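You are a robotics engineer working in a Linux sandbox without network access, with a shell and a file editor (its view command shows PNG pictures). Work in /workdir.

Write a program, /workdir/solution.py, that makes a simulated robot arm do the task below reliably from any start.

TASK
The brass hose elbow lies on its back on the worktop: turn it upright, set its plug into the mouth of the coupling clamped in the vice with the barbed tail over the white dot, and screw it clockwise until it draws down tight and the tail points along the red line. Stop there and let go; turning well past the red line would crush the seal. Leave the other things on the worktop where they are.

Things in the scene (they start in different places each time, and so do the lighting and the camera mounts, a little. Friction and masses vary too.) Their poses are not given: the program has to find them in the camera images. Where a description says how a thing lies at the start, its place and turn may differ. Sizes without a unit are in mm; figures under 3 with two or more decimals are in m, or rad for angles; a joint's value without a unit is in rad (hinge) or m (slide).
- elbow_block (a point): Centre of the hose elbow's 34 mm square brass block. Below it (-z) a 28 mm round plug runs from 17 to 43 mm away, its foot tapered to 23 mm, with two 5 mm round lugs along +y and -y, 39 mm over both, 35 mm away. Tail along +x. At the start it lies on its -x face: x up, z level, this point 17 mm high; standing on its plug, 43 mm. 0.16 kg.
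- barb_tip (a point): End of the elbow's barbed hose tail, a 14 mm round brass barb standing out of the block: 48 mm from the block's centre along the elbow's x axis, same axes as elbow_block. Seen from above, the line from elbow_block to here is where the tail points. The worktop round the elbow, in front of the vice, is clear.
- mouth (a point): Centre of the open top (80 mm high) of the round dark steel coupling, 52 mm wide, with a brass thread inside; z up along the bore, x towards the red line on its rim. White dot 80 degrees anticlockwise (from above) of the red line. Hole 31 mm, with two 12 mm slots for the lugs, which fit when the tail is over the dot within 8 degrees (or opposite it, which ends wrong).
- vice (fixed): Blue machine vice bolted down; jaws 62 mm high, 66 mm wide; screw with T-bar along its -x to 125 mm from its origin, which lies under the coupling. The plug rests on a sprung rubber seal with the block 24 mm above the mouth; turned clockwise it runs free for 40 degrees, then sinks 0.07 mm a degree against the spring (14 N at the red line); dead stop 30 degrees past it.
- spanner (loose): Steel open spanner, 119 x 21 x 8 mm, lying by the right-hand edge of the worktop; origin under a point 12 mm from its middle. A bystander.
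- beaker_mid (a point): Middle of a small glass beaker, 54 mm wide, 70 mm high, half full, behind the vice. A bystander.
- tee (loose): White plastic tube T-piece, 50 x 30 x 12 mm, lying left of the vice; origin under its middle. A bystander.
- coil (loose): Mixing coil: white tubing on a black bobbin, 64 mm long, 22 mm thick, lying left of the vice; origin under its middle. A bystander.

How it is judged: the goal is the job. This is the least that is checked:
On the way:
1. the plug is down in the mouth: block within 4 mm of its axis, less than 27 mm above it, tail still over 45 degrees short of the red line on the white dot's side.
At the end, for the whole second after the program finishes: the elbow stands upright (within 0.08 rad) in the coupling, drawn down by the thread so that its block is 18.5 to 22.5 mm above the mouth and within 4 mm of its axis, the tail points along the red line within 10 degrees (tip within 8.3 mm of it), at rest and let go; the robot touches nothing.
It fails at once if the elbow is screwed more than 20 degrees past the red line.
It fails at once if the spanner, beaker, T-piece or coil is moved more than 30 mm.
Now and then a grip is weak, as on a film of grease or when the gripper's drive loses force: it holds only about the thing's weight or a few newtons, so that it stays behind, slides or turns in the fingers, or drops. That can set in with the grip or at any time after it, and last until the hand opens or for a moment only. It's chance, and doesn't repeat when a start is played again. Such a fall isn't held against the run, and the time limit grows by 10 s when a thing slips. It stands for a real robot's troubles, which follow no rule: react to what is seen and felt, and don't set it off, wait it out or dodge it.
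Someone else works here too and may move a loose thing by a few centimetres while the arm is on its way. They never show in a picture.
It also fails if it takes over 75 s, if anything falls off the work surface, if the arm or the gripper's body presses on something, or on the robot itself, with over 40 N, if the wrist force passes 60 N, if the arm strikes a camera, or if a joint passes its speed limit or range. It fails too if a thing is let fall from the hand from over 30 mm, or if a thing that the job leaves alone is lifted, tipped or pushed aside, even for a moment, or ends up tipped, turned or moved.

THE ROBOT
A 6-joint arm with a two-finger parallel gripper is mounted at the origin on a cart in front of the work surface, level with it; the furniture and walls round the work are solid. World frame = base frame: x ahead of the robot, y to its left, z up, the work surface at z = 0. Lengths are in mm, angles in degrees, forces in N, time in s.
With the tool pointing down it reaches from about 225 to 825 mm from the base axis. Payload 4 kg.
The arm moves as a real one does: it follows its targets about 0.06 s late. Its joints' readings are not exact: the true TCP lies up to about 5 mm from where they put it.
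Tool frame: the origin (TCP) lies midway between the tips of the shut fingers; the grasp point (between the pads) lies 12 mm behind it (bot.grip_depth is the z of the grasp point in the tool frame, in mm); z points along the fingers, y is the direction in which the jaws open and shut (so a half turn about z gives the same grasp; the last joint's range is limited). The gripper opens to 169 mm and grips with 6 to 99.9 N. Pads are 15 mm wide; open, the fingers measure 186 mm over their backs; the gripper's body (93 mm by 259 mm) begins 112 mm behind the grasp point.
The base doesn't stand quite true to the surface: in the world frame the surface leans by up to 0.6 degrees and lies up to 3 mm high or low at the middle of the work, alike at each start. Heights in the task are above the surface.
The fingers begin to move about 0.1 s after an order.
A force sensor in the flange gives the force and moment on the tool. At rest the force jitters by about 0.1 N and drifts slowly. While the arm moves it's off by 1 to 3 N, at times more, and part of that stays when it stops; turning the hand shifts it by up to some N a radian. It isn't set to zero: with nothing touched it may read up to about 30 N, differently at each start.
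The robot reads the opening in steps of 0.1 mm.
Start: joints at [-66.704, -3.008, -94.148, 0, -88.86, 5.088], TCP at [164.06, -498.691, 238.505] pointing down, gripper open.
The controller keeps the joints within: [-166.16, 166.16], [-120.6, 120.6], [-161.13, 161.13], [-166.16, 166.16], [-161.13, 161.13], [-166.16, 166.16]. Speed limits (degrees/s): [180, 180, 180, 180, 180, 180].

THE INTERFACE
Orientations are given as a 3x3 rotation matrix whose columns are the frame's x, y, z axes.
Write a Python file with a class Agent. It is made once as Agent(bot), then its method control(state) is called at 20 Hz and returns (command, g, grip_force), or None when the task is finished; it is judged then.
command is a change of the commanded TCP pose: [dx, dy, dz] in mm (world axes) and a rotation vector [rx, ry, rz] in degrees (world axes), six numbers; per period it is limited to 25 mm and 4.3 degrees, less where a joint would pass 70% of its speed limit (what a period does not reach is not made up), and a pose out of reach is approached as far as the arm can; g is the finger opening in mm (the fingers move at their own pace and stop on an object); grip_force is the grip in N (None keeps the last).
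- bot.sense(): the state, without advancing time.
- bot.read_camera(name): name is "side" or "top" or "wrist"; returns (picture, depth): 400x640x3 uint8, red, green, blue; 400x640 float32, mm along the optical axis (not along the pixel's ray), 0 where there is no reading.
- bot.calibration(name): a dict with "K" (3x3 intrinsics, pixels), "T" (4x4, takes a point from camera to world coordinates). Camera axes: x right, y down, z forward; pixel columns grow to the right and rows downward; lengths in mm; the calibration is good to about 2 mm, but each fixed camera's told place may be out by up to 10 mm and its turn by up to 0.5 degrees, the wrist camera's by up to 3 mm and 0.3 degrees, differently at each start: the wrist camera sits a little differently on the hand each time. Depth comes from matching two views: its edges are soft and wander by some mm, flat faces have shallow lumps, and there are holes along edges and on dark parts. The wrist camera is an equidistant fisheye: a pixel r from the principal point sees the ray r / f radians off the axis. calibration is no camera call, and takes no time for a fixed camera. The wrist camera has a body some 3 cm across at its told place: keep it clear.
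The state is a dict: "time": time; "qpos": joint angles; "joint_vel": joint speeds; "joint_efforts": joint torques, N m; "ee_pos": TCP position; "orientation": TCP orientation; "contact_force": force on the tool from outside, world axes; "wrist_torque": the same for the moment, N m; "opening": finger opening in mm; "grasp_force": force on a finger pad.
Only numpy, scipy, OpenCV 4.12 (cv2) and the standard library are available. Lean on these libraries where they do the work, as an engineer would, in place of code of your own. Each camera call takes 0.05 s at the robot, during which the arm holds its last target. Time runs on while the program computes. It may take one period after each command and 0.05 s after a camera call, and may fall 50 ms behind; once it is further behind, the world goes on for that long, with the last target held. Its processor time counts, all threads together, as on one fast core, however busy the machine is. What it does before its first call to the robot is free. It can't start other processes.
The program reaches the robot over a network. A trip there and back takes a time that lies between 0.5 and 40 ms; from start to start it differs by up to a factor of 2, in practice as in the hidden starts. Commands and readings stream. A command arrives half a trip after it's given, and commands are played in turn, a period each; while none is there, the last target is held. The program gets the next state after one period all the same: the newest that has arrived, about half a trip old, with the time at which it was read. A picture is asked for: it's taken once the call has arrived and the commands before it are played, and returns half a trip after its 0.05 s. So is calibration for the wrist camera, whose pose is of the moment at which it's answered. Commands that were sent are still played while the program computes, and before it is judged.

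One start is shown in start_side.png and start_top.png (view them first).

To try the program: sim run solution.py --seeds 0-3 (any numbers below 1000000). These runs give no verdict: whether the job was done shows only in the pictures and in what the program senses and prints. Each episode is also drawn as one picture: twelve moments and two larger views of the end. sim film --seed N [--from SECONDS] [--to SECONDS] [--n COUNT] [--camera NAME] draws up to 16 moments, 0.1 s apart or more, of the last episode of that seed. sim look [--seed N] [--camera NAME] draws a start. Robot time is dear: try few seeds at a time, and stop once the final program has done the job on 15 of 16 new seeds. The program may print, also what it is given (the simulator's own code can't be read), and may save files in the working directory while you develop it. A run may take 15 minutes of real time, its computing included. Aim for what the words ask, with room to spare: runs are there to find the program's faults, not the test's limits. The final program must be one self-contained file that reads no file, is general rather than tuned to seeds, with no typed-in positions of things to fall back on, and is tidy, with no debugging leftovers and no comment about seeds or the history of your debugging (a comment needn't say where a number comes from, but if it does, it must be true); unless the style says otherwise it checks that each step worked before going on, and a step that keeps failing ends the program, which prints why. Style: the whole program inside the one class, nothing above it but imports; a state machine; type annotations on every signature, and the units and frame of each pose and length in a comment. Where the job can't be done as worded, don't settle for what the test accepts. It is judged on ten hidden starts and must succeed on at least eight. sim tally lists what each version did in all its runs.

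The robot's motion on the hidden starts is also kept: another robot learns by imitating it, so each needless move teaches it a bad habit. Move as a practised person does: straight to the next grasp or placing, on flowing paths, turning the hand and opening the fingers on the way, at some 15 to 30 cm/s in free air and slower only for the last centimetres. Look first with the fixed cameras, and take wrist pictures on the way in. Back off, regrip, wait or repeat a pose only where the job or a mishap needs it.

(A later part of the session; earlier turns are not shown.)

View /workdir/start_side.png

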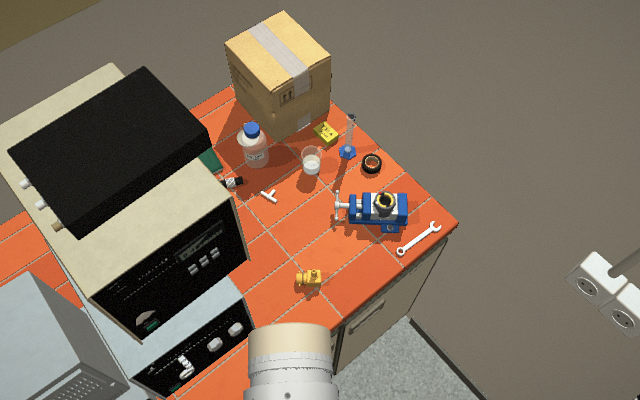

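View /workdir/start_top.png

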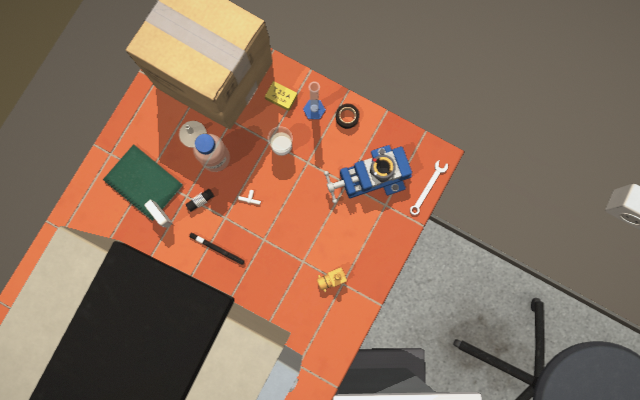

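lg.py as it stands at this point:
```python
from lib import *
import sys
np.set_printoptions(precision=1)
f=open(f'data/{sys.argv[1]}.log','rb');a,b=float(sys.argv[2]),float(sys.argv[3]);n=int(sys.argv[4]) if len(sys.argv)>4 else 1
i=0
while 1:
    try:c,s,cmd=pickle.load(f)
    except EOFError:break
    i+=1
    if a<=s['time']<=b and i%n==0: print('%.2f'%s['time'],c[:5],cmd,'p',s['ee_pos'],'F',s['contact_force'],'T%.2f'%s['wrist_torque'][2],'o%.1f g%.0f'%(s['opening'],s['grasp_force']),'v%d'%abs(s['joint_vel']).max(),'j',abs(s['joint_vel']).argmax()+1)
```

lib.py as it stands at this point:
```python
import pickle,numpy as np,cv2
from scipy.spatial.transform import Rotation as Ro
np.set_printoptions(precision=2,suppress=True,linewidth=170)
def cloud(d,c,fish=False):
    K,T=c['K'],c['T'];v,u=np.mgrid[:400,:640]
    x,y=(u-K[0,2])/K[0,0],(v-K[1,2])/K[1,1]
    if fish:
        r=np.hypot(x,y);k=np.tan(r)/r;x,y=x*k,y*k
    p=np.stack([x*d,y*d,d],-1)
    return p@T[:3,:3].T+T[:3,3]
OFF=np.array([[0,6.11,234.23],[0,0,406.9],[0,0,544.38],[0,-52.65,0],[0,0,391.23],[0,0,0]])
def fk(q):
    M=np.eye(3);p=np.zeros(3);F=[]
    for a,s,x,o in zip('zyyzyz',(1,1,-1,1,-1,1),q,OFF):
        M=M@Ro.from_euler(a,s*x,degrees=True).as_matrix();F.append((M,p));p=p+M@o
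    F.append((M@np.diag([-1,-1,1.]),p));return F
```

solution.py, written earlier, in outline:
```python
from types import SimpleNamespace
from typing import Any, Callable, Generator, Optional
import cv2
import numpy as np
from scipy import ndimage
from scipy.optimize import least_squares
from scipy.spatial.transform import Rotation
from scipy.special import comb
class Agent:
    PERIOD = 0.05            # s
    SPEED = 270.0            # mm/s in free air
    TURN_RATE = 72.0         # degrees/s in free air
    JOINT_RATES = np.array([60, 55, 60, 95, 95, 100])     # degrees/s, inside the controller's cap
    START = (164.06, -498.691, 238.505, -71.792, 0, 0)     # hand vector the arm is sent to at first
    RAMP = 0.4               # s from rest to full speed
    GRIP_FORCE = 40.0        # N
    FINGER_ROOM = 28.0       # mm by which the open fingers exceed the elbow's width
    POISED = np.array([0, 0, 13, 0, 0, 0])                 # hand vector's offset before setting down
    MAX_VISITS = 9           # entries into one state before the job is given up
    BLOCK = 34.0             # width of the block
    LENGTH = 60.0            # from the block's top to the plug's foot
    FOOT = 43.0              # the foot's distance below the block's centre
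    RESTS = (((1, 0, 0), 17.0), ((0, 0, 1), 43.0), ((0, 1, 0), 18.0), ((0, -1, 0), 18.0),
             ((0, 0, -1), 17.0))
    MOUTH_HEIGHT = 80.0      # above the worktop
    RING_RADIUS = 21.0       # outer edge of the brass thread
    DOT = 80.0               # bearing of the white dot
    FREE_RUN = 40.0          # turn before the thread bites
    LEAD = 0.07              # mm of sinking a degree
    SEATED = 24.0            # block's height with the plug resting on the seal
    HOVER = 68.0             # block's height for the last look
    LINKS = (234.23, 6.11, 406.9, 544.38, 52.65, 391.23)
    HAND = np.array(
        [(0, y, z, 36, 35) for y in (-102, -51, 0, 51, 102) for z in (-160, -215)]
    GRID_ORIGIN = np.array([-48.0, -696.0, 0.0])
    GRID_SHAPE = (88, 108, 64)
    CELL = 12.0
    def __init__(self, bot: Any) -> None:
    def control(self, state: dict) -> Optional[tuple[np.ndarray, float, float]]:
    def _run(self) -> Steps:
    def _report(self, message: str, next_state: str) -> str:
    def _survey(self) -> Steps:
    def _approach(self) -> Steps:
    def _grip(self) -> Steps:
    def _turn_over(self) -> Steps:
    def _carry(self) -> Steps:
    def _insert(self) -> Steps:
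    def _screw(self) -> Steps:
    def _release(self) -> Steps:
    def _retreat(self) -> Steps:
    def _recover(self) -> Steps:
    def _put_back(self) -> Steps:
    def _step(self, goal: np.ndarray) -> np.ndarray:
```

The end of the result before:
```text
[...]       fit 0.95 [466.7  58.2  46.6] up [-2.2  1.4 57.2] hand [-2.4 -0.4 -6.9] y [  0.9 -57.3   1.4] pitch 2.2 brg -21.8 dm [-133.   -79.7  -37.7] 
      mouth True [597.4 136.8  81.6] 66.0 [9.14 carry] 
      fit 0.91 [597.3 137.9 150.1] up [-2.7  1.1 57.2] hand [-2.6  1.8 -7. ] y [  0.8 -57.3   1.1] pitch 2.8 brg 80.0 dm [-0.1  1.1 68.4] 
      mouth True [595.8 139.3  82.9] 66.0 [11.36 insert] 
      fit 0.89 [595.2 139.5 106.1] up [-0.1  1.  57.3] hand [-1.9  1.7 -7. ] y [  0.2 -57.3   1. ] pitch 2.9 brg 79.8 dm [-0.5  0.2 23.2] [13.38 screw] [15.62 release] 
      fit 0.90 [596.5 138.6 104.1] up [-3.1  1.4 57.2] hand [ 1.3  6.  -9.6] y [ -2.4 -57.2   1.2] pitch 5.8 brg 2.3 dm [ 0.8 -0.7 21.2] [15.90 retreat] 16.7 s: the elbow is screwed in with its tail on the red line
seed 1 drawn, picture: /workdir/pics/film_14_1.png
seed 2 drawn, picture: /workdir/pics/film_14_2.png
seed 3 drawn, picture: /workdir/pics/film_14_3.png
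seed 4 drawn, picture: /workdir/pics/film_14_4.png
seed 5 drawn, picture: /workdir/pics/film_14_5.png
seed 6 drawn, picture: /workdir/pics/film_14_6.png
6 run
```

```bash
cd /workdir; python3 lg.py r3830_2100 6.9 9.3 2; cat > sh.py <<'E'
from lib import *
import glob
from solution import Agent
from types import SimpleNamespace as NS
def load(f):
    p=pickle.load(open(f,'rb'));A=Agent(None)
    A.bot=NS(read_camera=lambda c:(p['image'],p['depth']),sense=lambda:p['st'],calibration=lambda c:{'K':p['k'],'T':p['pose']})
    v=A._picture(p['cam']);v.pose=p['pose'];A.elbow=p['elbow'];A.mouth=p['mouth'];A.held=p['held'];A.brass_hue=p['hue'];return A,v,p
if __name__=='__main__':
  I=np.zeros((900,1800,3),'u1')
  def dot(P,c):
    for (i,j,x0) in((0,2,250),(1,2,1000),(0,1,1300)):
      for q in P: cv2.circle(I,(int(x0+q[i]*9),int(300-q[j]*9)+(100 if j==1 else 0)),1,c,-1)
  for f in sorted(glob.glob('data/r*.pic')):
    A,v,p=load(f)
    if p['cam']=='wrist' and p['cur']=='grip':
        A._track_elbow(v);E=A.elbow;up=E[2,2]>.5
        blob=min(A._blobs(v),key=lambda b:np.linalg.norm(b[1]-E[:3,3]))[0]
        if up:
            P=(A._points(v,cv2.erode(blob.astype('u1'),np.ones((5,5)))>0)-E[:3,3])@E[:3,:3];dot(P[::7],(90,90,90))
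        o=np.vstack(cv2.findContours(blob.astype('u1'),0,1)[0])[:,0];r=v.rays[o[:,1],o[:,0]]@v.pose[:3,:3].T@E[:3,:3];r/=np.linalg.norm(r,axis=1)[:,None]
        e=(v.pose[:3,3]-E[:3,3])@E[:3,:3];Q=e+r[:,None]*np.arange(150,330,.3)[:,None];d=A._elbow_distance(Q);k=d.argmin(1)
        for q,x in zip(Q[np.arange(len(k)),k],d.min(1)+.2): dot([q],(0,0,255) if x>.5 else (255,100,0) if x<-.5 else (0,200,0))
    if 'r3860' in f and p['cam']=='wrist':
        W=A._points(v,v.depth>0);a=W[:,:2]@[.855,-.518];k=(a>620)&(W[:,2]>40)&(W[:,1]<120)&(a<720)
        if k.sum():print(f,np.percentile(a[k],[10,50,90]),k.sum(),p['mouth'][:2,3]@[.855,-.518])
  cv2.imwrite('a.png',I)
E
python3 sh.py
```

View /workdir/a.png

```text
7.04 turn_ [494.8  60.2  45.5 164.8  39.9  -0.2] p [493.5  60.1  48.6] F [-7.2 -6.4 -9. ] T0.04 o33.8 g40 v3 j 4
7.14 turn_ [494.9  60.4  41.7 164.9  39.9  -0.1] p [494.5  60.5  46.5] F [-7.1 -5.9 -9. ] T0.08 o33.8 g40 v7 j 6
7.24 turn_ [494.9  60.5  39.7 165.   39.9  -0.1] p [495.   60.9  42.9] F [ -7.   -6.4 -10.1] T0.10 o33.8 g40 v5 j 6
7.34 turn_ [494.9  60.5  38.6 165.   39.9  -0. ] p [494.8  60.8  40.1] F [-7.4 -6.1 -9.4] T0.08 o33.8 g40 v3 j 6
7.44 turn_ [495.   60.5  37.7 165.   39.9  -0. ] p [494.9  60.7  38.9] F [-7.4 -6.1 -9. ] T0.08 o33.8 g40 v1 j 6
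7.54 turn_ [495.   60.5  36.8 165.   39.9  -0. ] p [495.   60.7  38. ] F [-7.5 -6.1 -9.1] T0.09 o33.8 g40 v1 j 6
7.64 turn_ [495.   60.5  35.9 165.   39.9  -0. ] p [495.   60.6  37.1] F [-7.1 -6.3 -9.1] T0.08 o33.8 g40 v1 j 6
7.74 turn_ [495.   60.5  35.  165.   39.9  -0. ] p [495.1  60.6  36.3] F [-7.7 -6.4 -6.5] T0.06 o33.8 g40 v2 j 4
7.84 turn_ [495.   60.5  35.  165.   39.9  -0. ] p [495.6  60.7  36.2] F [-8.2 -5.9 -4.2] T0.01 o33.8 g40 v1 j 4
7.94 turn_ [495.   60.5  35.  165.   39.9  -0. ] p [495.7  60.8  36. ] F [-6.3 -6.1 -7.3] T0.11 o36.7 g0 v2 j 6
8.04 appro [494.9  60.5  35.  165.   39.7  -0. ] p [495.2  60.5  35.3] F [-6.9 -6.4 -7.7] T0.08 o55.6 g0 v0 j 3
8.14 appro [494.8  60.5  35.  165.   38.3  -0. ] p [494.3  60.2  34. ] F [-7.1 -5.9 -7.2] T0.07 o61.2 g0 v13 j 6
8.24 appro [494.4  60.6  35.  165.   35.1  -0. ] p [492.8  60.1  31.9] F [-8.4 -5.3 -8.5] T0.10 o61.9 g0 v43 j 6
8.34 appro [493.9  60.6  34.9 165.   30.3   0. ] p [492.3  59.9  31.7] F [-8.  -6.3 -7.8] T0.10 o62.0 g0 v76 j 6
8.44 appro [493.2  60.6  34.8 165.   24.5   0. ] p [492.1  59.7  32.1] F [-8.2 -5.6 -7.5] T0.10 o62.0 g0 v93 j 6
8.54 appro [492.5  60.6  34.8 165.   18.4   0. ] p [491.8  59.6  32.6] F [-7.8 -5.3 -7.1] T0.11 o62.0 g0 v92 j 6
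8.64 appro [491.9  60.6  34.7 165.   12.3   0. ] p [491.6  59.6  33. ] F [-7.6 -5.8 -5.7] T0.13 o62.0 g0 v76 j 6
8.74 appro [491.2  60.6  34.6 165.    6.4   0. ] p [491.   59.6  33. ] F [-6.6 -6.3 -5.8] T0.13 o62.0 g0 v60 j 6
8.84 appro [490.7  60.6  34.6 165.    2.2   0. ] p [490.8  59.   32.9] F [-5.4 -6.2 -4.2] T0.15 o62.0 g0 v51 j 3
8.94 appro [490.5  60.6  34.6 165.    0.3   0. ] p [490.7  58.   32.7] F [-5.7 -6.2 -5.3] T0.13 o62.0 g0 v31 j 3
9.04 appro [490.5  60.6  34.6 165.    0.1   0. ] p [491.7  58.2  32.3] F [-4.1 -6.5 -5.1] T0.15 o62.0 g0 v11 j 3
9.14 grip [490.5  60.8  34.6 165.1   0.1   0. ] p [490.6  58.7  32.7] F [-5.8 -6.3 -4.3] T0.15 o62.0 g0 v2 j 5
data/r3860_2075_03.pic [655.01 656.86 659.18] 8711 507.02052531701594
data/r3860_2075_04.pic [654.66 655.98 657.46] 1965 513.352219427466
data/r3860_2075_05.pic [657.98 660.28 661.98] 4145 513.572576593235
```

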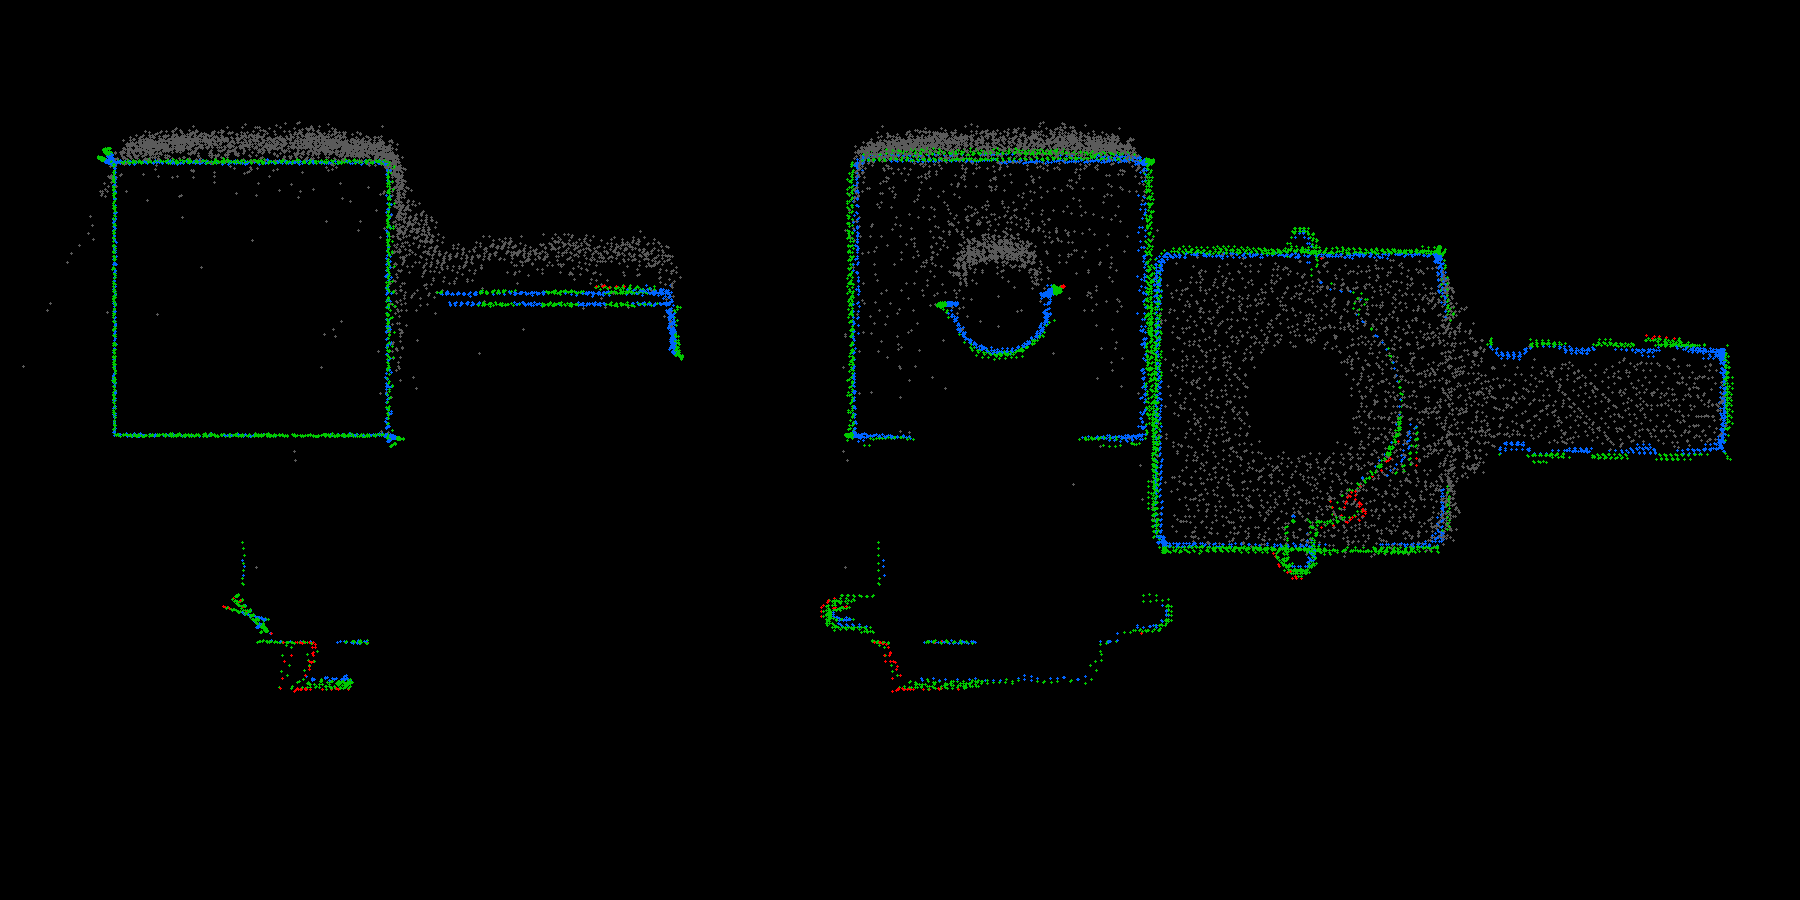

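```bash
cd /workdir; for s in 1 4 $(seq 5 70); do echo $s $(sim look --seed $s --camera top | awk '{print $2}'); done > looks2.txt; python3 - <<'E'
import cv2,numpy as np
out=[]
for l in open('looks2.txt'):
    s,f=l.split();H=cv2.cvtColor(cv2.imread(f),cv2.COLOR_BGR2HSV)
    blue=cv2.morphologyEx(cv2.inRange(H,(98,80,40),(130,255,255)),cv2.MORPH_CLOSE,np.ones((9,9)))
    c=max(cv2.findContours(blue,0,2)[0],key=cv2.contourArea);v=cv2.fillConvexPoly(blue*0,cv2.convexHull(c),1)
    P=np.argwhere((v>0)&(H[...,0]>=15)&(H[...,0]<40)&(H[...,1]>100))[:,::-1];m=np.percentile(P,[4,96],axis=0).mean(0)
    o=(H[...,0]<14)&(H[...,0]>3)&(H[...,1]>125);xs=np.arange(370,435);ys=np.array([np.argmax(o[:,x]) for x in xs])
    k,b=np.polyfit(xs,ys,1);out.append((round((m[1]-k*m[0]-b)/np.hypot(1,k),1),int(s)))
print(out[:2]);print(sorted(out))
E
```

```text
Traceback (most recent call last):
  File "<stdin>", line 7, in <module>
IndexError: index 0 is out of bounds for axis 0 with size 0
```

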